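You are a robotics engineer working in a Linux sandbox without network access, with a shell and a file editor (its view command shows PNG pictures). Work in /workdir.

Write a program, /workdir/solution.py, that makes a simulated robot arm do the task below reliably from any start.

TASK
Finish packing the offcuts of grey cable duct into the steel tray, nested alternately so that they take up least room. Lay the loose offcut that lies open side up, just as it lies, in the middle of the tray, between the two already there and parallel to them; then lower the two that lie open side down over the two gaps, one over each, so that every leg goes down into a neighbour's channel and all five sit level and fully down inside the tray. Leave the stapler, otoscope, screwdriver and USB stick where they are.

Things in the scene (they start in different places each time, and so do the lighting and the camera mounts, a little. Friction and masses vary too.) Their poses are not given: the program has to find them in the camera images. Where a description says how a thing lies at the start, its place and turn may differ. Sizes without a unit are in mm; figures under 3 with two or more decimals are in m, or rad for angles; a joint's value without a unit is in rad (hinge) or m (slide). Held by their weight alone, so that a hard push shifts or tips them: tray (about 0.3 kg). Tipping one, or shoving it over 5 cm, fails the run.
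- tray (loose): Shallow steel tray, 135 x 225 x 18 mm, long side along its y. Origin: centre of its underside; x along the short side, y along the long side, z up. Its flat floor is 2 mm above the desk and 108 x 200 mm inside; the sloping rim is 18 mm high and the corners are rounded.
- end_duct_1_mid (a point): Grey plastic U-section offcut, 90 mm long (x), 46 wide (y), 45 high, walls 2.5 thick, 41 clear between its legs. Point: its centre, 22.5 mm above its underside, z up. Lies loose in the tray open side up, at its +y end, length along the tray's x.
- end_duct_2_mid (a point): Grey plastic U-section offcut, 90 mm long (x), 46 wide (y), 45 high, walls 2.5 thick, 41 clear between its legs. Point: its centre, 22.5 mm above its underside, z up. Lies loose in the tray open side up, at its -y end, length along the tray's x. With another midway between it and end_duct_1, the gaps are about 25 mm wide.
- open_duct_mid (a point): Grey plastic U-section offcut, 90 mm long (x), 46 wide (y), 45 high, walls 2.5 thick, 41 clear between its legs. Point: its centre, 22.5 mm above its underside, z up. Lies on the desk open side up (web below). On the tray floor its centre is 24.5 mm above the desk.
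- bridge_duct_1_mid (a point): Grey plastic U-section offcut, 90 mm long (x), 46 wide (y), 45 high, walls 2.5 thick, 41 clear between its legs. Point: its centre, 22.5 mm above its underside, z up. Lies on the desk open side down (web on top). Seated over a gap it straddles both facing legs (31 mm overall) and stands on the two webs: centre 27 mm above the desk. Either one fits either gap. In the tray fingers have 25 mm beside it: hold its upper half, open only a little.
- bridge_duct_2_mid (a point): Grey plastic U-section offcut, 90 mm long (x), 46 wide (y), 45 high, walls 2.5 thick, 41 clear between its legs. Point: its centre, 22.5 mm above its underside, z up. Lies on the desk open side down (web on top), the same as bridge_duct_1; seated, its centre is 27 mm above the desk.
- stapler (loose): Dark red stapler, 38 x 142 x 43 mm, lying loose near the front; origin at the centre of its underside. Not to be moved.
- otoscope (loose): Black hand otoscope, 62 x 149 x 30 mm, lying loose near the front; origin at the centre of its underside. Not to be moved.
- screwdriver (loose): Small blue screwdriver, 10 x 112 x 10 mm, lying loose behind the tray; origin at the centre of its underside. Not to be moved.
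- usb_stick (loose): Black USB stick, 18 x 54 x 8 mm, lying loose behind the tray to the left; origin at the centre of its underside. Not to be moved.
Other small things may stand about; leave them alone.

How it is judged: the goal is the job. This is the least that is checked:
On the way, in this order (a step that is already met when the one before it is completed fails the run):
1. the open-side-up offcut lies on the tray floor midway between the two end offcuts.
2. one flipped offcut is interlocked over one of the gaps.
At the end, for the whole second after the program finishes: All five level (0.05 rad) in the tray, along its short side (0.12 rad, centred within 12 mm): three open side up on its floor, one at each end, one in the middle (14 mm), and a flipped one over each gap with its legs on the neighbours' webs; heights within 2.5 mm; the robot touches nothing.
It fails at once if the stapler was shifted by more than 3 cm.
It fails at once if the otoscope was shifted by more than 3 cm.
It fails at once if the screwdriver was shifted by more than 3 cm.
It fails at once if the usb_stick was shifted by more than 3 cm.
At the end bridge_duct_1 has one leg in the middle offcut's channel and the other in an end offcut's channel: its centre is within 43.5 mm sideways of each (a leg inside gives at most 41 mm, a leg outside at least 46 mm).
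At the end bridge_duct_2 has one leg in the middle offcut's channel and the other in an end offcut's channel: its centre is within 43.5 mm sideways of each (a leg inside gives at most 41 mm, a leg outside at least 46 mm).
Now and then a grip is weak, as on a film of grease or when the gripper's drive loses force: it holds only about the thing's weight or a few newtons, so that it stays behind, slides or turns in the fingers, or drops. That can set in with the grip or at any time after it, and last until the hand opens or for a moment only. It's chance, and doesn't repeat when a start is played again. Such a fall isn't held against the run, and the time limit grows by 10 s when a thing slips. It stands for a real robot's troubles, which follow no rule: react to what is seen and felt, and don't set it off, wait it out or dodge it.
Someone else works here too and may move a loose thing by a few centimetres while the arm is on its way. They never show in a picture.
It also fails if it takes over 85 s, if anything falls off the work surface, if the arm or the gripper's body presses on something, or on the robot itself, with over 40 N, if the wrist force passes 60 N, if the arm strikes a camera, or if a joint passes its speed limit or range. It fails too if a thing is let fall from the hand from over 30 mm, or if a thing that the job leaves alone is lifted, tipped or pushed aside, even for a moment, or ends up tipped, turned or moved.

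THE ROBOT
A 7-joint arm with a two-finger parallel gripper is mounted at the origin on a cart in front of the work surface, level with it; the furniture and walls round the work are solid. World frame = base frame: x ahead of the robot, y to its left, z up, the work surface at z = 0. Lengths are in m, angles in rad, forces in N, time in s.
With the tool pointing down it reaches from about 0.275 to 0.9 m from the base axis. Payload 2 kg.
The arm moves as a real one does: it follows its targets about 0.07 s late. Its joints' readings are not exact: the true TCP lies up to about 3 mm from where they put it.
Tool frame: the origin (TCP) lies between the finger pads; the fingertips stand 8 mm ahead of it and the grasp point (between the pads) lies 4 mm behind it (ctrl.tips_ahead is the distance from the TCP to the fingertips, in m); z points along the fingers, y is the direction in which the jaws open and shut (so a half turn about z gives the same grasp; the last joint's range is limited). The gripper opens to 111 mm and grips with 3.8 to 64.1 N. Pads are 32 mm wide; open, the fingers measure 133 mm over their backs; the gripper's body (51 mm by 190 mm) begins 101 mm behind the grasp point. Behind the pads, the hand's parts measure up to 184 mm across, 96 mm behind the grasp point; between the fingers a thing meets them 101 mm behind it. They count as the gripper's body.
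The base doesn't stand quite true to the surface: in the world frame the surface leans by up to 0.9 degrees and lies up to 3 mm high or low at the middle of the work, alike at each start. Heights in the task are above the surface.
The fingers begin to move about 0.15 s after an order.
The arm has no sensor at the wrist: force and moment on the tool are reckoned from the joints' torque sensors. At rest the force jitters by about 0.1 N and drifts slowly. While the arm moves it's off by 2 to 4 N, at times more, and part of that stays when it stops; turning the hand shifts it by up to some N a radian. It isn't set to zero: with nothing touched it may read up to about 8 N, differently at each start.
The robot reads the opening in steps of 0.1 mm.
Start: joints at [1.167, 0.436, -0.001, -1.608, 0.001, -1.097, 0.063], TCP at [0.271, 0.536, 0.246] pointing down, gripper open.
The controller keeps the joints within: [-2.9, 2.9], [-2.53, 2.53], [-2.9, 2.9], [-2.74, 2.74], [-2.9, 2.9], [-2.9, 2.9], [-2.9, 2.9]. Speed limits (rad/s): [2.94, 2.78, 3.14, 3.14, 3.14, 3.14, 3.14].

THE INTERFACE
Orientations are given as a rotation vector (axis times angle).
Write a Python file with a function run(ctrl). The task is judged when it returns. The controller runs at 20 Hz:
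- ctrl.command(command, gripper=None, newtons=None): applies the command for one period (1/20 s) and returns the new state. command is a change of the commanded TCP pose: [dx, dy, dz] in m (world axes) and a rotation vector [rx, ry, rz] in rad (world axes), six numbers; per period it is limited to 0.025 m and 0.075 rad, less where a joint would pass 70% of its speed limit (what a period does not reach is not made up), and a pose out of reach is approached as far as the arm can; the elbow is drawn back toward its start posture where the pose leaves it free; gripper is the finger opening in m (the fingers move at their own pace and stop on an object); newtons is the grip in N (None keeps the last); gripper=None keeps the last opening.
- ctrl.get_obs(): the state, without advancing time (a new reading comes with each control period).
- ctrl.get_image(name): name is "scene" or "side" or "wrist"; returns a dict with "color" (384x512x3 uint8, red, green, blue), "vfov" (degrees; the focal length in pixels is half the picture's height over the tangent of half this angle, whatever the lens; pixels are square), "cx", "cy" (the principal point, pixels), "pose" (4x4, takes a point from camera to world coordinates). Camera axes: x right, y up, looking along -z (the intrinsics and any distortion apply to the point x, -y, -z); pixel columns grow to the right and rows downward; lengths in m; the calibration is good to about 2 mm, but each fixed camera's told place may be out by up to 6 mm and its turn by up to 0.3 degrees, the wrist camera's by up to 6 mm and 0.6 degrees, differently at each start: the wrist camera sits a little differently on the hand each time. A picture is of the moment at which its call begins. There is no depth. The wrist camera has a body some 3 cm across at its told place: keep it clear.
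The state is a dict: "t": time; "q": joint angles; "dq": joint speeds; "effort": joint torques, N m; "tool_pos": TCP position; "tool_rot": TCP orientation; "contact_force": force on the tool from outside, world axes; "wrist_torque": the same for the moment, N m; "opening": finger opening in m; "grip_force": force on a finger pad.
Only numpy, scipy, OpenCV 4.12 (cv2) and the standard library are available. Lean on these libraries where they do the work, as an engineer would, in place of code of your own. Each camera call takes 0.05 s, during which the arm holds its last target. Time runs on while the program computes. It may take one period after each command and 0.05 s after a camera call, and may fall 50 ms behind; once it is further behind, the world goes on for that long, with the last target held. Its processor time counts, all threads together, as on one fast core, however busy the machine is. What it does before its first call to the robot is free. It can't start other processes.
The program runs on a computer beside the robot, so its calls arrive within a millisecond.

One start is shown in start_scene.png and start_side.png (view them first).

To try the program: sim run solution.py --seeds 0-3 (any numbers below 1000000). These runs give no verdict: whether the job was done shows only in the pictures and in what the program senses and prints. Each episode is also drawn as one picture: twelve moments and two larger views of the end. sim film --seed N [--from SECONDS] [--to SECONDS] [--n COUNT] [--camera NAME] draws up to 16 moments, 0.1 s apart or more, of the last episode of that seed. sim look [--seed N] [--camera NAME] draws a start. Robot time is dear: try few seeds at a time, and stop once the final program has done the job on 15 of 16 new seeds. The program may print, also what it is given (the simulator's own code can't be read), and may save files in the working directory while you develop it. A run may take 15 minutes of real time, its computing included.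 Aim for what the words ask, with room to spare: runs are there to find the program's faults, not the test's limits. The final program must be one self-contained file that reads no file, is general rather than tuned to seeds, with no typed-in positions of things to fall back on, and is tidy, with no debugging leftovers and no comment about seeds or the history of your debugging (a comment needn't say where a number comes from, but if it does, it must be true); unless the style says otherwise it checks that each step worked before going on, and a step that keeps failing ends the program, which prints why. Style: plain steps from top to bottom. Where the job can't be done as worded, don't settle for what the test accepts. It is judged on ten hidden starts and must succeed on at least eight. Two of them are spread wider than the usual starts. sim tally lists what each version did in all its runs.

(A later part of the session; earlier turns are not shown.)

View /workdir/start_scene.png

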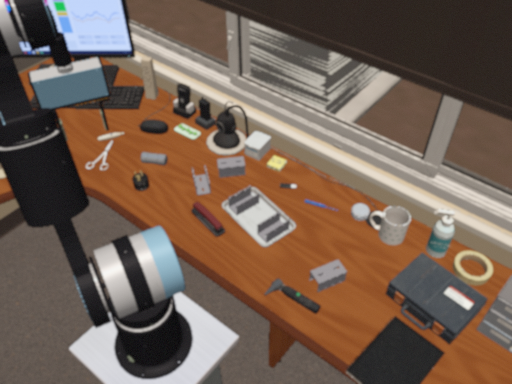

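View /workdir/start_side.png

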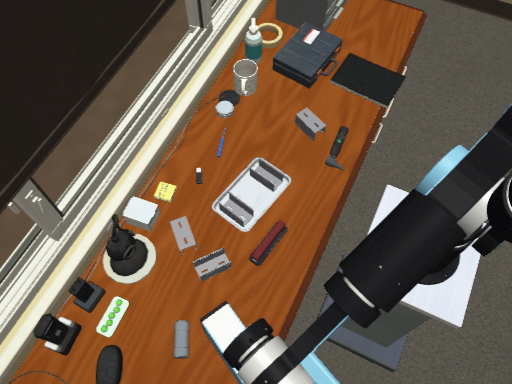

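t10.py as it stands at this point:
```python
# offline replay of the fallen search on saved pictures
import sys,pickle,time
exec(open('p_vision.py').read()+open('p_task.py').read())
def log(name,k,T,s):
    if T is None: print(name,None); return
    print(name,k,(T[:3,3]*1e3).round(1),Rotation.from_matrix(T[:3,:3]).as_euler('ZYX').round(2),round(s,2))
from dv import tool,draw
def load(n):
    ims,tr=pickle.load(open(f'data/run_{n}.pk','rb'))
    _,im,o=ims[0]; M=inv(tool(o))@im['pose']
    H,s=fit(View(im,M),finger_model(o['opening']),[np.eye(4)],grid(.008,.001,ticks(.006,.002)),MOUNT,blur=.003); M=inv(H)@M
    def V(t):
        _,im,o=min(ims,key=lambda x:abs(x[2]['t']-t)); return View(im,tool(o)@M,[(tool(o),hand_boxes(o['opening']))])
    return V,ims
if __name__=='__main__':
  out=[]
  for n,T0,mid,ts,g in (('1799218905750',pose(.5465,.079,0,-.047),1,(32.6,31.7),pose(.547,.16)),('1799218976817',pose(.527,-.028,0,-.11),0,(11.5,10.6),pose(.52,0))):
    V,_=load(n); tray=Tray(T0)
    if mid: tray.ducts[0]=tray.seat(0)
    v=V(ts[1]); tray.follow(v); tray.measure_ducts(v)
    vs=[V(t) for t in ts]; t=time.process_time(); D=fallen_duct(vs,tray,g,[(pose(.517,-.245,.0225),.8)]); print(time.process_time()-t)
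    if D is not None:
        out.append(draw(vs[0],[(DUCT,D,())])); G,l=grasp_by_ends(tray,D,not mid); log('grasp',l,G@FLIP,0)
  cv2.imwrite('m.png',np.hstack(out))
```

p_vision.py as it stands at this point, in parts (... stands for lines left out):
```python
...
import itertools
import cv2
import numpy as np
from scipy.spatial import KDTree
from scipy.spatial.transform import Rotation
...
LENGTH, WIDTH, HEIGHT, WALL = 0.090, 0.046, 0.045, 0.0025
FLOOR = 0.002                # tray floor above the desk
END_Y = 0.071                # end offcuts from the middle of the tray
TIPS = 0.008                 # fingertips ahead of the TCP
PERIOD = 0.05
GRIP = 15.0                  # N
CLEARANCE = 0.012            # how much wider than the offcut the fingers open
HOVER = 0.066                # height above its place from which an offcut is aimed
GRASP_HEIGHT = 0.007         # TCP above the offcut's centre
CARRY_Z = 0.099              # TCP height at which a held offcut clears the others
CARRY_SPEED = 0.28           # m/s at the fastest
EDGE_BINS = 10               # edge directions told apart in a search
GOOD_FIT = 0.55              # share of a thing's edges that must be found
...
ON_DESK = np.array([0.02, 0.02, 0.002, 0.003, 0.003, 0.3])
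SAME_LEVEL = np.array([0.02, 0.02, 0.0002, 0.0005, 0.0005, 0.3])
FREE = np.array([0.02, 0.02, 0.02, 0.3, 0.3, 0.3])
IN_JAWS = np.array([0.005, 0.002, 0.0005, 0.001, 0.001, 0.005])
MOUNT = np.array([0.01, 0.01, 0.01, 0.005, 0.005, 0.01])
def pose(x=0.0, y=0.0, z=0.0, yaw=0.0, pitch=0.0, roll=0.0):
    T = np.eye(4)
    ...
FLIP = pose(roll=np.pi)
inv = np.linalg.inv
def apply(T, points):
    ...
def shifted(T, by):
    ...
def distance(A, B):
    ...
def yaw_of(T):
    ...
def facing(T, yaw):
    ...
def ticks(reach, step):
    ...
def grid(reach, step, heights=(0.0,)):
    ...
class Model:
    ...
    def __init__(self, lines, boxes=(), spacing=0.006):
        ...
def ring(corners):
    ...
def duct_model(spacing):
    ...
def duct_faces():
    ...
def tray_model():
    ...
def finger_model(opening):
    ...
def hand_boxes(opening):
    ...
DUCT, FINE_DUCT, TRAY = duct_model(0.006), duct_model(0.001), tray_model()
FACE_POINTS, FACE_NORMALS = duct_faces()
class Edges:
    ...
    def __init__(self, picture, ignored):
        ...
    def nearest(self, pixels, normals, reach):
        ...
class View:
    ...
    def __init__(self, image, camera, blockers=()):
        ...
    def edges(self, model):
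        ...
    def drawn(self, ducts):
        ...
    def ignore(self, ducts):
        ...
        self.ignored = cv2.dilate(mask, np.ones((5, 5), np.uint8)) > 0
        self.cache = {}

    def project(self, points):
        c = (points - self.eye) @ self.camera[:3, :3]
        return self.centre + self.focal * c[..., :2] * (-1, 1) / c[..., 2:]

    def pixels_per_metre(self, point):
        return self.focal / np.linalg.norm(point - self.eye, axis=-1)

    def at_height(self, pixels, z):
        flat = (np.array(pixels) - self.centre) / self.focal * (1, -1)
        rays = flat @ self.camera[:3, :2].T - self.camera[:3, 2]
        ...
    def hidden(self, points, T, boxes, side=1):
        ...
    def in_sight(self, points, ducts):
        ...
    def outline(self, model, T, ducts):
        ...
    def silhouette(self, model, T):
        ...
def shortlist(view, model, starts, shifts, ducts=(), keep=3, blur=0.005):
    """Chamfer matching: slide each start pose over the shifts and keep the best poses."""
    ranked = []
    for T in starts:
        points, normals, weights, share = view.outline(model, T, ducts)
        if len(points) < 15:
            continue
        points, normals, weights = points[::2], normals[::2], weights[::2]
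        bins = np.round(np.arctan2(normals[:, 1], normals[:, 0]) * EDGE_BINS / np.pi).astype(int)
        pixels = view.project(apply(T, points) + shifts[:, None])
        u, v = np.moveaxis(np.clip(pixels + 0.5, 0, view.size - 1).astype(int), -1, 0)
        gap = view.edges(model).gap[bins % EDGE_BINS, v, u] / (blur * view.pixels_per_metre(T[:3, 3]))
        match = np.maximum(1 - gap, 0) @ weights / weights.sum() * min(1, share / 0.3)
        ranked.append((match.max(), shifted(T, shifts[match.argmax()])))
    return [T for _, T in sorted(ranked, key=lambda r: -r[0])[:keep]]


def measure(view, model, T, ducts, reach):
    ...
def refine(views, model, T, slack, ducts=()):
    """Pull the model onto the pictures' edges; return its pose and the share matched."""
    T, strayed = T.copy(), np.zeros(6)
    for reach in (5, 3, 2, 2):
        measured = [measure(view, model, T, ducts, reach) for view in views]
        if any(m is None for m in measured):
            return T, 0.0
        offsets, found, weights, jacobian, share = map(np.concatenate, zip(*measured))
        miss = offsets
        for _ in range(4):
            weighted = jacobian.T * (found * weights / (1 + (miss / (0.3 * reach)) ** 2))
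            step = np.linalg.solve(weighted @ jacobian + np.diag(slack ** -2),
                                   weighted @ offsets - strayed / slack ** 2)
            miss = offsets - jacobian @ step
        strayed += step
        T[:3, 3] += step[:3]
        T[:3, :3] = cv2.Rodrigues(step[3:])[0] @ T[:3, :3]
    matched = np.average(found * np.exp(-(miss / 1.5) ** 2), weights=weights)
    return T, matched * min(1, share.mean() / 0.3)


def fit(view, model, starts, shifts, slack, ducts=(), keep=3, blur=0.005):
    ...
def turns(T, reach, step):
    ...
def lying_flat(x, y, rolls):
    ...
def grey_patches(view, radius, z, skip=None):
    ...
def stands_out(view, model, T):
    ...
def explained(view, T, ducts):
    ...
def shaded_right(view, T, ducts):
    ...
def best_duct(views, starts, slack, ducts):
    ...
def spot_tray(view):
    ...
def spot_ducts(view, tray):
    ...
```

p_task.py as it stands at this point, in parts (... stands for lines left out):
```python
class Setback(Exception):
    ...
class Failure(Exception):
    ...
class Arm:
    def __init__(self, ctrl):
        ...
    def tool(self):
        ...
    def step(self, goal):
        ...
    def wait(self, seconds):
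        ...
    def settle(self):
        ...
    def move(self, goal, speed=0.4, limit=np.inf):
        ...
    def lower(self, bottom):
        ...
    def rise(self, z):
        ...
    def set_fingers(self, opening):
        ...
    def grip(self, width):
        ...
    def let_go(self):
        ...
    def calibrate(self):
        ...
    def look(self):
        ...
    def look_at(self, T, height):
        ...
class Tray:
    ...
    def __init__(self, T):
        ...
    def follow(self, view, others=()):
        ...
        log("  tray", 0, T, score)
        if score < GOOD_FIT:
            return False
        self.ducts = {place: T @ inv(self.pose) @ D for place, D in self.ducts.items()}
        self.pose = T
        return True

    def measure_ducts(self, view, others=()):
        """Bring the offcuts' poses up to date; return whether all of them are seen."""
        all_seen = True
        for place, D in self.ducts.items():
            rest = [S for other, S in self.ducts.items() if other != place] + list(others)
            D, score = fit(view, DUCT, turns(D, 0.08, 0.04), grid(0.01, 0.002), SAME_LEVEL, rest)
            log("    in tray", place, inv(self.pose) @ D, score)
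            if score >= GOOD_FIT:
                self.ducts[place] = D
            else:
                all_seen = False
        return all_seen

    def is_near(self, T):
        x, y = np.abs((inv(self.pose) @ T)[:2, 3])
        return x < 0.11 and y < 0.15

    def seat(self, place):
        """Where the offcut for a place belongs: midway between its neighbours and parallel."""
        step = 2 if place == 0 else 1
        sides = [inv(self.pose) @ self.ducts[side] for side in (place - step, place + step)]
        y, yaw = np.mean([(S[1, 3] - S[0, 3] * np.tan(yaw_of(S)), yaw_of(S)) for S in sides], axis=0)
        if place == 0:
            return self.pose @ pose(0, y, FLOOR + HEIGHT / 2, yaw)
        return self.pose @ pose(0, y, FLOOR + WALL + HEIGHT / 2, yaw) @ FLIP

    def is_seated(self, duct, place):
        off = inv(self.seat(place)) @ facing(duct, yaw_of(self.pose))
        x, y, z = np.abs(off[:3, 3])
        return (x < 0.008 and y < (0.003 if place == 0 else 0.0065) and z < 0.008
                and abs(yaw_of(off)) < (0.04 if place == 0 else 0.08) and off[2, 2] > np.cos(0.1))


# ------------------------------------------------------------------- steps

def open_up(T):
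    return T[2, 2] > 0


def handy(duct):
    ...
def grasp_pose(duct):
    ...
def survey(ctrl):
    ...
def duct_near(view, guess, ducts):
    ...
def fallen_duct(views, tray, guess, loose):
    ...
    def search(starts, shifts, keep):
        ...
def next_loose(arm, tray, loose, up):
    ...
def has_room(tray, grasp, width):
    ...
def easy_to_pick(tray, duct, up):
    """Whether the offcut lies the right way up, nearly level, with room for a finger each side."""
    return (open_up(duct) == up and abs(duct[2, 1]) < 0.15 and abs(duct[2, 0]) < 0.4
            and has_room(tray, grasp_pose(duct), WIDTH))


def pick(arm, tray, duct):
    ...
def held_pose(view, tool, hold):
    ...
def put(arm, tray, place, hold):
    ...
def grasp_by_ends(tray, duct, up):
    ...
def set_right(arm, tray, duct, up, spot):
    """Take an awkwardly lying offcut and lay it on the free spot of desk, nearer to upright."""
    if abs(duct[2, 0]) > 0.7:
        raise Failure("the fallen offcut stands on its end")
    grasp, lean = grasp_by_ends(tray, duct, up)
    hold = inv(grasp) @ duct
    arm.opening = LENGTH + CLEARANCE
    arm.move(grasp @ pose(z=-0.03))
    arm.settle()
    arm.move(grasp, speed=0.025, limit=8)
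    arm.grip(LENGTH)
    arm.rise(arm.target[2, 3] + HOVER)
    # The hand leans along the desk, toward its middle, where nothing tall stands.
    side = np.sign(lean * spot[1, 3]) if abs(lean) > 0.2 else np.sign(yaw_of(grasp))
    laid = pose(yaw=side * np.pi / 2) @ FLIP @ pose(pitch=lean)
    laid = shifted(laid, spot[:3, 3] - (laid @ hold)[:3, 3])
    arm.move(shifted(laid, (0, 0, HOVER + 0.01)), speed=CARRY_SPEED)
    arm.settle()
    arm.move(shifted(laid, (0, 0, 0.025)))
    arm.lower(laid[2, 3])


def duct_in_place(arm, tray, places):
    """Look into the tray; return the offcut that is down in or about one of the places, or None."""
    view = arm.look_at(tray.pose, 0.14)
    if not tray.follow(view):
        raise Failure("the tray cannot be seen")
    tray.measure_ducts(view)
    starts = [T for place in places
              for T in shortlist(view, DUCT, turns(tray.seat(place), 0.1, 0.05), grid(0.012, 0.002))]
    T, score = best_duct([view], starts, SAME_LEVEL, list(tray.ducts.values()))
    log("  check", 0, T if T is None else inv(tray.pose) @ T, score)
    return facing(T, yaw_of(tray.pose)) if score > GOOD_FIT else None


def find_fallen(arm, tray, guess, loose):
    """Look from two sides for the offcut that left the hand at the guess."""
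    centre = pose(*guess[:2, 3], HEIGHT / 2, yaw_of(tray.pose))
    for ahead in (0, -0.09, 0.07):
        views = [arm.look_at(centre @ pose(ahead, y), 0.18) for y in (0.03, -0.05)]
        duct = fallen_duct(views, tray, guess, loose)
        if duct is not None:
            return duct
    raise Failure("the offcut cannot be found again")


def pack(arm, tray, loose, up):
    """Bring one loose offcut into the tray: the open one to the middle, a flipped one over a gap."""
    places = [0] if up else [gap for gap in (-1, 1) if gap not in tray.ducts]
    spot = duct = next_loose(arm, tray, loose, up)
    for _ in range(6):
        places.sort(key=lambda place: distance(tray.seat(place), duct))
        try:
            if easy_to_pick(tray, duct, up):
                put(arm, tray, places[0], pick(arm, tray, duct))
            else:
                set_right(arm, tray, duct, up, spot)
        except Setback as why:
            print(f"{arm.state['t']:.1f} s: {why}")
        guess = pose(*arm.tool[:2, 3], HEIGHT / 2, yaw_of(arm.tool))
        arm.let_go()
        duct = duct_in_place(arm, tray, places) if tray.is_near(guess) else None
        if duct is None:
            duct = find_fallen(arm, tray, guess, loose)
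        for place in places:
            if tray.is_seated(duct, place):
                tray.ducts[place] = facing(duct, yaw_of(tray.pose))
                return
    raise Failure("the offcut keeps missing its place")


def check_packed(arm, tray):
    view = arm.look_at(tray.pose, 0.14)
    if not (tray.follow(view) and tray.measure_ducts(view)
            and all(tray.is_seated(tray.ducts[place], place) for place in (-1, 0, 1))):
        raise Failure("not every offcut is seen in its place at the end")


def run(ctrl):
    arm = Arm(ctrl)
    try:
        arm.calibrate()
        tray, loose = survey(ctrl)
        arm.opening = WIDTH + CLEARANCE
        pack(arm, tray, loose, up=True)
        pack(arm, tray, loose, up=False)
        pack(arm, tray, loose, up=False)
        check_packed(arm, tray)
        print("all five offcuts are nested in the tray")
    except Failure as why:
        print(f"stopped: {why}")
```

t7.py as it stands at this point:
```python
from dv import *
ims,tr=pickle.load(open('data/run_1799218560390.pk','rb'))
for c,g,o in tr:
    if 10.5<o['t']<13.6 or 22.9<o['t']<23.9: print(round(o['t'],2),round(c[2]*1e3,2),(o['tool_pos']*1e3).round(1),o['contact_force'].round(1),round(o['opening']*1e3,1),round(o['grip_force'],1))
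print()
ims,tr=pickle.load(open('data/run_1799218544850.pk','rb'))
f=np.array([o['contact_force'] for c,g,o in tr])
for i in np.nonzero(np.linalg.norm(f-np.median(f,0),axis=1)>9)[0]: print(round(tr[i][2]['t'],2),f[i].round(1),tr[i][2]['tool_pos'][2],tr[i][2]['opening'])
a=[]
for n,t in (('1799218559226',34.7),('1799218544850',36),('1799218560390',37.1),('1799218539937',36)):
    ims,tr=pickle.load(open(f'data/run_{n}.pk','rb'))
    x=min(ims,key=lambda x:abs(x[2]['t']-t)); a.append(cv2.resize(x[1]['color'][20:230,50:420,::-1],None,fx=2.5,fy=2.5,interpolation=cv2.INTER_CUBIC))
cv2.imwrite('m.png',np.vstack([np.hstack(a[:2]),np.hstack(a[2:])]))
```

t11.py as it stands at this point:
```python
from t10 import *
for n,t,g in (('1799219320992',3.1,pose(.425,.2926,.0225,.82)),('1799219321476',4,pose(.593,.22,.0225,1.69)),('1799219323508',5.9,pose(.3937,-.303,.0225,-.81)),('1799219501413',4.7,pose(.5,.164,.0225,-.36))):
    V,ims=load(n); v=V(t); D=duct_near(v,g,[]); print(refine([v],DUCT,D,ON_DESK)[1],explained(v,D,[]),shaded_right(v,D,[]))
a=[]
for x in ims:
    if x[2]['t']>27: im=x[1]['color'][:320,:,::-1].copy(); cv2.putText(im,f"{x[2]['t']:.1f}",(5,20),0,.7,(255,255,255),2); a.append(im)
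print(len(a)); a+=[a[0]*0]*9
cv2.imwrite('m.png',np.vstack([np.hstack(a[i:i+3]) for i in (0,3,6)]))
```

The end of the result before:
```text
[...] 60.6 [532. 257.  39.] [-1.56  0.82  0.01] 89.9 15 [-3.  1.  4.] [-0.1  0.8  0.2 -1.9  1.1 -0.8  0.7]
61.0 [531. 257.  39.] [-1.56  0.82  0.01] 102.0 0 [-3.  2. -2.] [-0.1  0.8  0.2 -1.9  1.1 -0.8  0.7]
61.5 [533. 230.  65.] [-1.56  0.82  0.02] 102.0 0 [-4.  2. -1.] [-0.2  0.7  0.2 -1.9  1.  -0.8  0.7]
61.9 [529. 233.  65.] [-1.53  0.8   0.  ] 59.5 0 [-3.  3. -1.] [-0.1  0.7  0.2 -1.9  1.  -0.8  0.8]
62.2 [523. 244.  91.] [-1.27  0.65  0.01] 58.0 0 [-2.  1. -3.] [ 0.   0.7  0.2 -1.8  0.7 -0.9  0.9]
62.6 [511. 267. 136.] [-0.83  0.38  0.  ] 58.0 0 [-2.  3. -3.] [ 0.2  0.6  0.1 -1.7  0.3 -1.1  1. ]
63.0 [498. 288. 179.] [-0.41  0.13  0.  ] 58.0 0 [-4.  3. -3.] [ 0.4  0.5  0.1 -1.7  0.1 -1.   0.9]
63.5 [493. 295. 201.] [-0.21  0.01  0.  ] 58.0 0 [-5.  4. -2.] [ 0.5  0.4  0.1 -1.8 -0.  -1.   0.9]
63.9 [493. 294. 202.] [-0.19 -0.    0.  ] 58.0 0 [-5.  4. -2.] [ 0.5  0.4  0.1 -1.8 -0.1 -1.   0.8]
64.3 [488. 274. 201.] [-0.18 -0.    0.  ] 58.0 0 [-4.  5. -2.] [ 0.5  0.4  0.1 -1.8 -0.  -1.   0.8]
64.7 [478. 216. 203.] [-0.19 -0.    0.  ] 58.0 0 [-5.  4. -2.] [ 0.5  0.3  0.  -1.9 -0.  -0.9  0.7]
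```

```bash
cd /workdir; python3 - <<'E'
s=open('/workdir/p_vision.py').read()
def rep(a,b):
    global s
    assert a in s, a
    s=s.replace(a,b)
rep('''        pixels = view.project(apply(T, points) + shifts[:, None])
        u, v = np.moveaxis(np.clip(pixels + 0.5, 0, view.size - 1).astype(int), -1, 0)
        gap = view.edges(model).gap[bins % EDGE_BINS, v, u] / (blur * view.pixels_per_metre(T[:3, 3]))
        match = np.maximum(1 - gap, 0) @ weights / weights.sum() * min(1, share / 0.3)
''','''        u, v = view.pixels_when_shifted(apply(T, points), shifts)
        gap = view.edges(model).gap[bins % EDGE_BINS, v, u]
        limit = float(blur * view.pixels_per_metre(T[:3, 3]))
        match = np.maximum(limit - gap, 0) @ weights / (limit * weights.sum()) * min(1, share / 0.3)
''')
rep('''    def pixels_per_metre''','''    def pixels_when_shifted(self, points, shifts):
        """Columns and rows of the points under each shift: project, but quick and rounded."""
        points, shifts = ((p @ self.camera[:3, :3]).T.astype(np.float32) for p in (points - self.eye, shifts))
        x, y, z = shifts[:, :, None] + points[:, None]
        return (np.clip(c / z * float(sign * self.focal) + float(centre + 0.5), 0, int(size) - 1).astype(np.intp)
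                for c, sign, centre, size in zip((x, y), (-1, 1), self.centre, self.size))

    def pixels_per_metre''')
open('/workdir/p_vision.py','w').write(s)

s=open('/workdir/p_task.py').read()
rep('''    def measure_ducts(self, view, others=()):
        """Bring the offcuts' poses up to date; return whether all of them are seen."""''','''    def measure_ducts(self, view, others=(), reach=0.01):
        """Bring the offcuts' poses up to date; return whether all of them are seen."""''')
rep("turns(D, 0.08, 0.04), grid(0.01, 0.002), SAME_LEVEL, rest)","turns(D, 8 * reach, 0.04), grid(reach, 0.002), SAME_LEVEL, rest)")
rep('''    def is_near(self, T):
        x, y = np.abs((inv(self.pose) @ T)[:2, 3])
        return x < 0.11 and y < 0.15
''','''    def is_near(self, T, margin=0.04):
        x, y = np.abs((inv(self.pose) @ T)[:2, 3])
        return x < 0.068 + margin and y < 0.113 + margin
''')
a=s.index('    def is_seated'); b=s.index('# ------------------------------------------------------------------- steps')
s=s[:a]+'''    def is_down(self, duct, place, along, across, yaw):
        """Whether the offcut is level at the height of the place, and within these limits of it."""
        off = inv(self.seat(place)) @ facing(duct, yaw_of(self.pose))
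        return (np.all(np.abs(off[:3, 3]) < (along, across, 0.008))
                and abs(yaw_of(off)) < yaw and off[2, 2] > np.cos(0.1))

    def is_seated(self, duct, place):
        return self.is_down(duct, place, 0.008, *((0.003, 0.04) if place == 0 else (0.0065, 0.08)))

    def middle_astray(self):
        """Whether the middle offcut, with nothing over it yet, is off its place."""
        return len(self.ducts) == 3 and not self.is_seated(self.ducts[0], 0)


'''+s[b:]
rep('''    return (open_up(duct) == up and abs(duct[2, 1]) < 0.15 and abs(duct[2, 0]) < 0.4
''','''    return (open_up(duct) == up and abs(duct[2, 1]) < 0.15 and abs(duct[2, 0]) < 0.4
''')
rep('''    # The hand leans along the desk, toward its middle, where nothing tall stands.
    side = np.sign(lean * spot[1, 3]) if abs(lean) > 0.2 else np.sign(yaw_of(grasp))
    laid = pose(yaw=side * np.pi / 2) @ FLIP @ pose(pitch=lean)
''','''    # Turned this way the hand leans along the desk, clear of the window and of the robot.
    laid = pose(yaw=np.copysign(np.pi / 2, yaw_of(grasp))) @ FLIP @ pose(pitch=lean)
''')
rep('''    arm.move(shifted(laid, (0, 0, 0.025)))
    arm.lower(laid[2, 3])
''','''    arm.move(shifted(laid, (0, 0, 0.018)), speed=0.1, limit=8)
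    arm.lower(laid[2, 3])
''')
a=s.index('def duct_in_place'); b=s.index('    starts = [T for place in places')
s=s[:a]+'''def inspect(arm, tray):
    """Look into the tray; return the picture and whether the offcuts known to be there are seen."""
    view = arm.look_at(tray.pose, 0.14)
    if not tray.follow(view):
        raise Failure("the tray cannot be seen")
    return view, tray.measure_ducts(view) or tray.measure_ducts(view, reach=0.03)


def centre_middle(arm, tray):
    """If the middle offcut is off its place, slide it there with the fingers inside its channel."""
    for _ in range(2):
        if not tray.middle_astray():
            return
        print(f"{arm.state['t']:.1f} s: sliding the middle offcut into its place")
        inside = grasp_pose(tray.ducts[0])
        arm.opening = 0.004
        arm.move(inside @ pose(z=-0.035))
        arm.move(inside, speed=0.04, limit=8)
        arm.set_fingers(0.018)
        arm.move(grasp_pose(tray.seat(0)), speed=0.03, limit=8)
        arm.set_fingers(0.010)
        arm.move(arm.target @ pose(z=-0.035))
        arm.opening = WIDTH + CLEARANCE
        tray.ducts[0] = tray.seat(0)
        inspect(arm, tray)
    if tray.middle_astray():
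        raise Failure("the middle offcut will not stay in its place")


def duct_in_place(arm, tray, places):
    """The offcut that is down in or about one of the places, or None."""
    view, _ = inspect(arm, tray)
'''+s[b:]
rep("return facing(T, yaw_of(tray.pose)) if score > GOOD_FIT else None","return facing(T, yaw_of(tray.pose)) if score > 0.6 else None")
a=s.index('def pack(')
s=s[:a]+'''def pack(arm, tray, loose, up):
    """Bring one loose offcut into the tray: the open one to the middle, a flipped one over a gap."""
    places = [0] if up else [gap for gap in (-1, 1) if gap not in tray.ducts]
    spot = duct = next_loose(arm, tray, loose, up)
    for _ in range(6):
        if not tray.is_near(duct, margin=0.0):
            centre_middle(arm, tray)
        places.sort(key=lambda place: distance(tray.seat(place), duct))
        try:
            if easy_to_pick(tray, duct, up) and not tray.middle_astray():
                put(arm, tray, places[0], pick(arm, tray, duct))
            else:
                set_right(arm, tray, duct, up, spot)
        except Setback as why:
            print(f"{arm.state['t']:.1f} s: {why}")
        guess = pose(*arm.tool[:2, 3], HEIGHT / 2, yaw_of(arm.tool))
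        arm.let_go()
        duct = duct_in_place(arm, tray, places) if tray.is_near(guess) else None
        if duct is None:
            duct = find_fallen(arm, tray, guess, loose)
        for place in places:
            if tray.is_down(duct, 0, 0.012, 0.03, 0.3) if up else tray.is_seated(duct, place):
                seat = tray.seat(place)
                tray.ducts[place] = shifted(turned_like(seat, duct), (*(duct - seat)[:2, 3], 0))
                centre_middle(arm, tray)
                return
    raise Failure("the offcut keeps missing its place")


def run(ctrl):
    arm = Arm(ctrl)
    try:
        arm.calibrate()
        tray, loose = survey(ctrl)
        arm.opening = WIDTH + CLEARANCE
        pack(arm, tray, loose, up=True)
        pack(arm, tray, loose, up=False)
        pack(arm, tray, loose, up=False)
        _, all_seen = inspect(arm, tray)
        if not (all_seen and all(tray.is_seated(tray.ducts[gap], gap) for gap in (-1, 1))):
            raise Failure("not every offcut is seen in its place at the end")
        print("all five offcuts are nested in the tray")
    except (Failure, Setback) as why:
        print(f"stopped: {why}")
'''
rep('''                seat = tray.seat(place)
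                tray.ducts[place] = shifted(turned_like(seat, duct), (*(duct - seat)[:2, 3], 0))
''','''                tray.add(duct, place)
''')
rep('''    def is_down(self''','''    def add(self, duct, place):
        """Note the offcut as packed, level at the height of its place."""
        seat = self.seat(place)
        off = inv(seat) @ facing(duct, yaw_of(self.pose))
        self.ducts[place] = seat @ pose(*off[:2, 3], yaw=yaw_of(off))

    def is_down(self''')
open('/workdir/p_task.py','w').write(s)
E
cat > t12.py <<'E'
from t10 import *
# replay the after-placement checks on earlier runs, and the shoved middle offcut
for n,T0,ts in (('1799218559226',pose(.4636,.0102,0,.084),(12.7,23.8,34.7)),('1799218544850',pose(.4566,.074,0,-.082),(14.6,25.3,36)),('1799218539937',pose(.5495,-.0117,0,-.168),(14.4,25.7,36)),('1799219501413',pose(.534,-.043,0,-.193),(13,27.6))):
    V,_=load(n); tray=Tray(T0)
    for t in ts:
        class A:
            def look_at(s,*a): return V(t)
        places=[0] if 0 not in tray.ducts else [g for g in (-1,1) if g not in tray.ducts]
        D=duct_in_place(A(),tray,places)
        for p in places:
            if D is not None and tray.is_seated(D,p): tray.add(D,p)
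    print('final',inspect(A(),tray)[1])
t=time.process_time();D=fallen_duct([V(28.9),V(29.9)],tray,pose(.535,0,.0225,-.19),[]); print(time.process_time()-t)
G,l=grasp_by_ends(tray,D,False); log('grasp',l,G@FLIP,0)
E
OMP_NUM_THREADS=1 python3 t12.py | grep -v "  tray"
```

```text
    in tray -2 [  0.9 -72.7  24.5] [ 0.01 -0.   -0.  ] 0.86
    in tray 2 [-0.1 72.1 24.5] [ 0.02 -0.    0.  ] 0.86
  check 0 [-0.4  0.4 24.5] [ 0.01 -0.    0.  ] 0.8
    in tray -2 [  0.9 -72.7  24.4] [ 0.01 -0.   -0.  ] 0.86
    in tray 2 [-0.  72.2 24.4] [ 0.02 -0.    0.  ] 0.53
    in tray 0 [-0.4  0.1 24.5] [ 0.01 -0.    0.  ] 0.51
    in tray -2 [  0.9 -72.7  24.4] [ 0.01 -0.   -0.  ] 0.86
    in tray 2 [-0.  72.2 24.4] [ 0.02 -0.    0.  ] 0.53
    in tray 0 [-0.4  0.1 24.5] [ 0.01 -0.    0.  ] 0.51
  check 0 [-0.1 36.5 27. ] [ 0.02  0.   -3.14] 0.81
    in tray -2 [  1.  -72.6  24.4] [ 0.01 -0.   -0.  ] 0.52
    in tray 2 [-0.  72.2 24.4] [ 0.02 -0.    0.  ] 0.86
    in tray 0 [-0.4  0.1 24.5] [ 0.01  0.   -0.  ] 0.32
    in tray 1 [-0.  36.5 27. ] [ 0.02 -0.   -3.14] 0.8
    in tray -2 [  1.  -72.6  24.4] [ 0.01 -0.   -0.  ] 0.52
    in tray 2 [-0.1 72.2 24.4] [ 0.02 -0.    0.  ] 0.86
    in tray 0 [-26.2  33.6  24.5] [ 0.01 -0.   -0.  ] 0.47
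    in tray 1 [-0.1 36.5 27. ] [ 0.02 -0.   -3.14] 0.8
  check 0 [ -0.1 -35.3  27. ] [0.02 0.   3.14] 0.65
    in tray -2 [  1.  -72.6  24.4] [ 0.01 -0.   -0.  ] 0.85
    in tray 2 [-0.  72.2 24.4] [ 0.03 -0.    0.  ] 0.86
    in tray 0 [-0.4  0.1 24.5] [ 0.01  0.   -0.  ] 0.59
    in tray 1 [-0.1 36.5 27. ] [ 0.02 -0.   -3.14] 0.8
    in tray -1 [ -0.1 -35.3  27. ] [ 0.02 -0.    3.14] 0.65
final True
    in tray -2 [ -3.4 -71.   24.5] [-0.01  0.   -0.  ] 0.89
    in tray 2 [-3.6 71.8 24.4] [-0.02 -0.    0.  ] 0.86
  check 0 [-0.5  1.1 24.6] [-0.01 -0.    0.  ] 0.8
    in tray -2 [ -3.4 -70.9  24.4] [-0.01 -0.   -0.  ] 0.89
    in tray 2 [-3.5 71.7 24.4] [-0.02 -0.    0.  ] 0.51
    in tray 0 [-0.5  0.8 24.5] [-0.01 -0.    0.  ] 0.53
    in tray -2 [ -3.4 -71.   24.4] [-0.01 -0.   -0.  ] 0.89
    in tray 2 [-3.5 71.7 24.4] [-0.02 -0.    0.  ] 0.51
    in tray 0 [-0.5  0.8 24.5] [-0.01 -0.    0.  ] 0.53
  check 0 [ 0.2 36.9 27. ] [-0.01  0.   -3.14] 0.82
    in tray -2 [ -3.4 -70.8  24.3] [-0.01 -0.   -0.  ] 0.52
    in tray 2 [-3.6 71.7 24.4] [-0.02 -0.    0.  ] 0.81
    in tray 0 [-0.6  1.  24.5] [-0.02  0.   -0.  ] 0.29
    in tray 1 [ 0.2 36.8 27. ] [-0.01 -0.   -3.14] 0.8
    in tray -2 [ -3.4 -70.8  24.3] [-0.01 -0.   -0.  ] 0.52
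    in tray 2 [-3.6 71.8 24.4] [-0.02 -0.    0.  ] 0.82
    in tray 0 [24.9 34.1 24.5] [-0.01 -0.    0.  ] 0.37
    in tray 1 [ 0.2 36.8 27. ] [-0.01 -0.   -3.14] 0.79
  check 0 [ -0.  -34.5  27. ] [-0.01 -0.    3.14] 0.74
    in tray -2 [ -3.4 -70.8  24.3] [-0.01 -0.   -0.  ] 0.86
    in tray 2 [-3.6 71.7 24.4] [-0.02 -0.    0.  ] 0.82
    in tray 0 [-0.6  1.  24.5] [-0.01  0.   -0.  ] 0.55
    in tray 1 [ 0.2 36.8 26.9] [-0.01 -0.   -3.14] 0.8
    in tray -1 [  0.  -34.5  27. ] [-0.01 -0.    3.14] 0.74
    in tray -2 [ -3.4 -70.9  24.3] [-0.01 -0.   -0.  ] 0.86
    in tray 2 [-3.6 71.8 24.3] [-0.02 -0.    0.  ] 0.82
    in tray 0 [-0.6  1.  24.5] [-0.01  0.   -0.  ] 0.55
    in tray 1 [ 0.2 36.8 26.9] [-0.01 -0.   -3.14] 0.79
    in tray -1 [-4.2 -9.4 27. ] [-0.01 -0.    3.14] 0.56
final False
    in tray -2 [ -1.6 -71.4  24.5] [-0.01 -0.   -0.  ] 0.87
    in tray 2 [ 0.9 72.7 24.5] [-0.02 -0.    0.  ] 0.81
  check 0 [-0.1  0.8 24.5] [-0.02 -0.    0.  ] 0.69
    in tray -2 [ -1.6 -71.4  24.5] [-0.01 -0.   -0.  ] 0.87
    in tray 2 [ 1.  72.9 24.5] [-0.01 -0.    0.  ] 0.54
    in tray 0 [-0.1  0.7 24.5] [-0.01 -0.    0.  ] 0.51
    in tray -2 [ -1.6 -71.4  24.5] [-0.01 -0.   -0.  ] 0.87
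    in tray 2 [ 1.  72.9 24.5] [-0.01 -0.    0.  ] 0.54
    in tray 0 [-0.1  0.7 24.5] [-0.01 -0.    0.  ] 0.51
  check 0 [-0.1 37.1 27. ] [-0.01 -0.   -3.14] 0.81
    in tray -2 [ -1.5 -71.5  24.5] [-0.01 -0.   -0.  ] 0.55
    in tray 2 [ 0.9 72.9 24.5] [-0.01 -0.    0.  ] 0.85
    in tray 0 [-0.2  0.7 24.5] [-0.01  0.    0.  ] 0.32
    in tray 1 [-0.1 37.2 27. ] [-0.01 -0.   -3.14] 0.82
    in tray -2 [ -1.5 -71.5  24.5] [-0.01 -0.   -0.  ] 0.55
    in tray 2 [ 0.9 72.9 24.5] [-0.01 -0.    0.  ] 0.86
    in tray 0 [15.1 34.6 24.5] [-0.02  0.    0.  ] 0.42
    in tray 1 [-0.1 37.2 26.9] [-0.01 -0.   -3.14] 0.82
  check 0 [ -0.1 -34.5  27. ] [-0.   -0.   -3.14] 0.71
    in tray -2 [ -1.5 -71.5  24.5] [-0.01 -0.   -0.  ] 0.9
    in tray 2 [ 0.9 72.9 24.4] [-0.01 -0.    0.  ] 0.85
    in tray 0 [-0.2  0.7 24.5] [-0.01  0.    0.  ] 0.6
    in tray 1 [-0.1 37.2 26.9] [-0.01 -0.   -3.14] 0.83
    in tray -1 [ -0.1 -34.5  27. ] [-0.   -0.   -3.14] 0.72
final True
    in tray -2 [  3.9 -71.4  24.5] [ 0. -0. -0.] 0.88
    in tray 2 [-2.7 73.1 24.5] [-0.01 -0.   -0.  ] 0.84
  check 0 [-0.5  0.9 24.5] [-0.01 -0.    0.  ] 0.71
    in tray -2 [  3.8 -71.3  24.4] [ 0. -0. -0.] 0.87
    in tray 2 [-4.3 76.4 24.5] [ 0.04 -0.    0.  ] 0.59
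    in tray 0 [ -1.2 -12.   24.5] [ 0.03 -0.    0.  ] 0.52
    in tray -2 [  3.8 -71.3  24.4] [ 0. -0. -0.] 0.86
    in tray 2 [-4.4 76.  24.4] [ 0.02 -0.    0.  ] 0.59
    in tray 0 [ -0.9 -19.   24.4] [ 0.03 -0.    0.  ] 0.72
  check 0 [-5.3 31.6 27. ] [ 0.03 -0.   -3.14] 0.47
    in tray -2 [  3.8 -71.4  24.4] [ 0. -0. -0.] 0.86
    in tray 2 [-4.5 77.9 24.4] [ 0.02 -0.    0.  ] 0.66
    in tray 0 [ -0.9 -19.   24.4] [ 0.03 -0.    0.  ] 0.72
final True
  flat 0 [536.8 -11.6  29.4] [-0.16 -0.04  1.58] 0.64
  fallen 0 [536.8 -11.6  29.4] [-0.16 -0.04  1.58] 0.64
1.517900494
grasp 0.7793461712888853 [537.5  -1.2  52.6] [ 1.36  0.78 -0.06] 0
```

```bash
cd /workdir; python3 - <<'E'
s=open('/workdir/p_vision.py').read()
def rep(a,b):
    global s
    assert a in s, a
    s=s.replace(a,b)
rep('''        measured = [measure(view, model, T, ducts, reach) for view in views]
        if any(m is None for m in measured):
''','''        measured = [m for view in views if (m := measure(view, model, T, ducts, reach))]
        if not measured:
''')
open('/workdir/p_vision.py','w').write(s)
s=open('/workdir/p_task.py').read()
a=s.index('    def measure_ducts'); b=s.index('    def is_near')
s=s[:a]+'''    def measure_duct(self, view, place, others=(), reach=0.01):
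        """Bring the pose of the offcut in a place up to date if it is seen well; return the score."""
        rest = [D for other, D in self.ducts.items() if other != place] + list(others)
        starts = turns(self.ducts[place], 8 * reach, 0.04)
        T, score = fit(view, DUCT, starts, grid(reach, 0.002), SAME_LEVEL, rest)
        log("    in tray", place, inv(self.pose) @ T, score)
        if score >= GOOD_FIT:
            self.ducts[place] = T
        return score

    def measure_ducts(self, view, others=()):
        """Measure every offcut in the tray; return the worst score."""
        return min(self.measure_duct(view, place, others) for place in self.ducts)

'''+s[b:]
rep('''    """Look into the tray; return the picture and whether the offcuts known to be there are seen."""
''','''    """Look into the tray from above and bring its pose up to date."""
''')
rep("    return view, tray.measure_ducts(view) or tray.measure_ducts(view, reach=0.03)\n","    return view\n")
rep('''        tray.ducts[0] = tray.seat(0)
        inspect(arm, tray)
''','''        view = inspect(arm, tray)
        tray.ducts[0] = tray.seat(0)
        if tray.measure_duct(view, 0, reach=0.02) < GOOD_FIT:
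            raise Failure("the middle offcut is not seen in its place")
''')
rep("view, _ = inspect(arm, tray)","view = inspect(arm, tray)")
rep('''    return facing(T, yaw_of(tray.pose)) if score > 0.6 else None
''','''    if score > 0.58:
        tray.measure_ducts(view, [T])
        return facing(T, yaw_of(tray.pose))
    if len(tray.ducts) == 3:    # a fall may have knocked the middle offcut aside
        tray.measure_duct(view, 0, reach=0.024)
    return None
''')
rep('''    """Look from two sides for''','''    """Look from above and from both sides for''')
rep('''views = [arm.look_at(centre @ pose(ahead, y), 0.18) for y in (0.03, -0.05)]
        duct = fallen_duct(views, tray, guess, loose)''','''left, above, right = [arm.look_at(centre @ pose(ahead, y), 0.18) for y in (0.1, 0.01, -0.08)]
        duct = fallen_duct([above, left, right], tray, guess, loose)''')
rep('''        _, all_seen = inspect(arm, tray)
        if not (all_seen and all(tray.is_seated(tray.ducts[gap], gap) for gap in (-1, 1))):''','''        worst = tray.measure_ducts(inspect(arm, tray))
        if worst < 0.4 or not all(tray.is_seated(tray.ducts[gap], gap) for gap in (-1, 1)):''')
open('/workdir/p_task.py','w').write(s)
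E
sed -i "s/print('final',inspect(A(),tray)\[1\])/print('final',tray.measure_ducts(inspect(A(),tray)))/" t12.py;  OMP_NUM_THREADS=1 python3 t12.py | grep -v " tray "
(cat p_vision.py p_task.py p_dev.py; echo "WHICH=(0,); RANGE=(.02,.16)"; cat p_sab.py) > devs.py; sim run devs.py --seeds 8-10 > out.txt; grep -v "^    [0-9.]*    \|  tray" out.txt
```

```text
  check 0 [-0.4  0.4 24.5] [ 0.01 -0.    0.  ] 0.8
  check 0 [-0.1 36.5 27. ] [ 0.02 -0.   -3.14] 0.81
  check 0 [ -0.1 -35.3  27. ] [0.02 0.   3.14] 0.65
final 0.5894387375756706
  check 0 [-0.5  1.1 24.6] [-0.01  0.    0.  ] 0.8
  check 0 [ 0.2 36.9 27. ] [-0.01 -0.   -3.14] 0.82
  check 0 [ -0.  -34.4  27. ] [-0.01  0.   -3.14] 0.75
final 0.5476994757890237
  check 0 [-0.1  0.8 24.5] [-0.01 -0.    0.  ] 0.68
  check 0 [-0.1 37.1 27. ] [-0.01 -0.   -3.14] 0.81
  check 0 [ -0.2 -34.5  27. ] [-0.   -0.   -3.14] 0.72
final 0.6013094863945577
  check 0 [-0.5  0.9 24.5] [-0.01 -0.    0.  ] 0.72
  check 0 [-5.3 31.6 27. ] [ 0.03 -0.   -3.14] 0.48
final 0.5808347582244909
  flat 0 [536.8 -11.5  29.1] [-0.17 -0.04  1.58] 0.71
  fallen 0 [536.8 -11.5  29.1] [-0.17 -0.04  1.58] 0.71
1.3815163430000004
grasp 0.7802621022690518 [537.1  -3.2  54.5] [ 1.36  0.78 -0.06] 0
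seed 8: ran (39.64 s, 1.39 s of it while the program computed)
  peaks (forces smoothed over 0.04 s; joint_speed as a share of its limit): {'wrist_N': 18.15, 'joint_speed': 0.22}; upsets: ['open_duct was moved 16 mm at 1.8 s']
  printed:
    2.9  near 0 (425.2,292.6,25.0) ypr 0.820 0.000 0.000 U s0.77
    4.0  near 0 (425.8,292.4,23.3) ypr 0.818 -0.000 0.001 U s0.79
    DROP 7.6 0.047
    7.9 s: the offcut slipped out of the fingers
    9.9  check 0 (-9.6,-8.9,24.5) ypr 0.084 -0.000 0.000 U s0.69
    9.8 s: sliding the middle offcut into its place
    17.2  near 0 (499.7,222.5,24.7) ypr 0.296 -0.000 0.000 D s0.93
    18.2  near 0 (500.1,221.9,24.4) ypr 0.296 -0.000 0.000 D s0.91
    23.7  down 0 (0.3,-0.1,-5.4) ypr -0.000 0.001 -0.000 U s0.00
    25.7  check 0 (-0.1,35.0,27.0) ypr 0.010 -0.000 0.000 D s0.79
    28.0  near 0 (433.3,-236.4,26.1) ypr -1.274 0.000 0.000 D s0.94
    29.0  near 0 (432.8,-237.0,26.3) ypr -1.275 -0.000 -0.000 D s0.91
    35.6  down 0 (0.1,-0.1,-2.3) ypr 0.000 0.000 0.000 U s0.00
    37.7  check 0 (-0.1,-38.6,27.0) ypr 0.021 -0.000 -0.000 D s0.70
    all five offcuts are nested in the tray
    data/run_1799219784423.pk
seed 9: ran (28.43 s, 2.48 s of it while the program computed)
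  peaks (forces smoothed over 0.04 s; joint_speed as a share of its limit): {'wrist_N': 26.49, 'joint_speed': 0.49}; upsets: ['open_duct was moved 22 mm at 2.5 s']
  printed:
    3.8  near 0 (593.3,220.6,24.6) ypr 1.690 -0.000 0.003 U s0.76
    4.8  near 0 (593.4,220.4,23.5) ypr 1.689 -0.000 0.004 U s0.80
    DROP 7.8 0.15
    8.2 s: the offcut slipped out of the fingers
    10.3  check 0 (3.5,-5.1,24.5) ypr 0.050 -0.000 0.000 U s0.33
    15.0  flat 0 (518.9,180.6,21.0) ypr -0.797 0.009 -0.003 U s0.73
    15.2  fallen 0 (518.9,180.6,21.0) ypr -0.797 0.009 -0.003 U s0.73
    16.8  near 0 (520.1,179.8,22.9) ypr -0.800 0.009 -0.001 U s0.79
    21.1  down 0 (1.1,-0.7,45.2) ypr 0.000 -0.002 -0.001 U s0.00
    21.1 s: the offcut caught on the way down
    22.5  down 0 (0.8,-1.4,43.2) ypr -0.000 -0.002 -0.002 U s0.00
    22.5 s: the offcut caught on the way down
    24.0  down 0 (0.7,-1.6,41.1) ypr -0.001 -0.001 -0.002 U s0.00
    24.0 s: the offcut caught on the way down
    25.5  down 0 (0.3,-0.9,40.2) ypr -0.001 -0.000 -0.001 U s0.00
    25.5 s: the offcut caught on the way down
    27.1  down 0 (0.4,-1.1,38.5) ypr -0.001 -0.000 -0.001 U s0.00
    27.1 s: the offcut caught on the way down
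    stopped: the offcut will not go down into its place
    data/run_1799219760734.pk
seed 10: stopped at 85.00 s: out of time (85.0 s, 7.36 s of it while the program computed)
  peaks (forces smoothed over 0.04 s; joint_speed as a share of its limit): {'wrist_N': 13.45, 'joint_speed': 0.72}
  printed:
    5.7  near 0 (393.8,-303.2,25.8) ypr -0.812 0.000 0.004 U s0.81
    6.9  near 0 (393.0,-303.9,25.6) ypr -0.813 -0.000 0.007 U s0.78
    DROP 10.3 0.115
    10.6 s: the offcut slipped out of the fingers
    12.6  check 0 (-14.5,-17.5,24.5) ypr -0.018 -0.000 0.000 U s0.20
    16.7  flat 0 (516.4,9.4,26.5) ypr -0.062 0.034 -1.555 U s0.65
    16.8  fallen 0 (516.8,9.8,24.8) ypr -0.072 0.015 -1.563 U s0.65
    34.2  flat 0 (395.9,-303.9,26.1) ypr -0.002 -0.019 -1.555 U s0.77
    34.3  fallen 0 (395.9,-303.9,26.1) ypr -0.002 -0.019 -1.555 U s0.77
    51.3  flat 0 (393.4,-297.0,22.2) ypr 0.027 -0.013 -0.035 U s0.57
    53.9  fallen 0 (393.6,-297.9,25.6) ypr 0.029 -0.008 0.005 U s0.66
    55.3  near 0 (393.2,-299.4,26.1) ypr 0.025 -0.008 0.006 U s0.78
    62.1  down 0 (-0.0,-0.1,2.2) ypr -0.000 -0.000 -0.000 U s0.00
    64.2  check 0 (-0.5,2.9,24.5) ypr -0.022 -0.000 0.000 U s0.72
    66.1  near 0 (534.7,212.5,24.4) ypr -1.291 -0.000 0.000 D s0.94
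    67.2  near 0 (534.3,211.8,24.4) ypr -1.293 -0.000 -0.000 D s0.92
    73.3  down 0 (0.0,-0.1,-2.3) ypr 0.000 0.000 -0.000 U s0.00
    75.5  check 0 (-0.3,38.5,27.0) ypr -0.018 -0.000 0.000 D s0.80
    77.5  near 0 (601.3,277.8,24.0) ypr -0.981 -0.000 0.000 D s0.96
    78.7  near 0 (600.9,277.0,23.7) ypr -0.982 -0.000 -0.000 D s0.91
    data/run_1799219856569.pk
seed 8 drawn, picture: /workdir/pics/film_20_8.png
seed 9 drawn, picture: /workdir/pics/film_20_9.png
seed 10 drawn, picture: /workdir/pics/film_20_10.png
3 run
```

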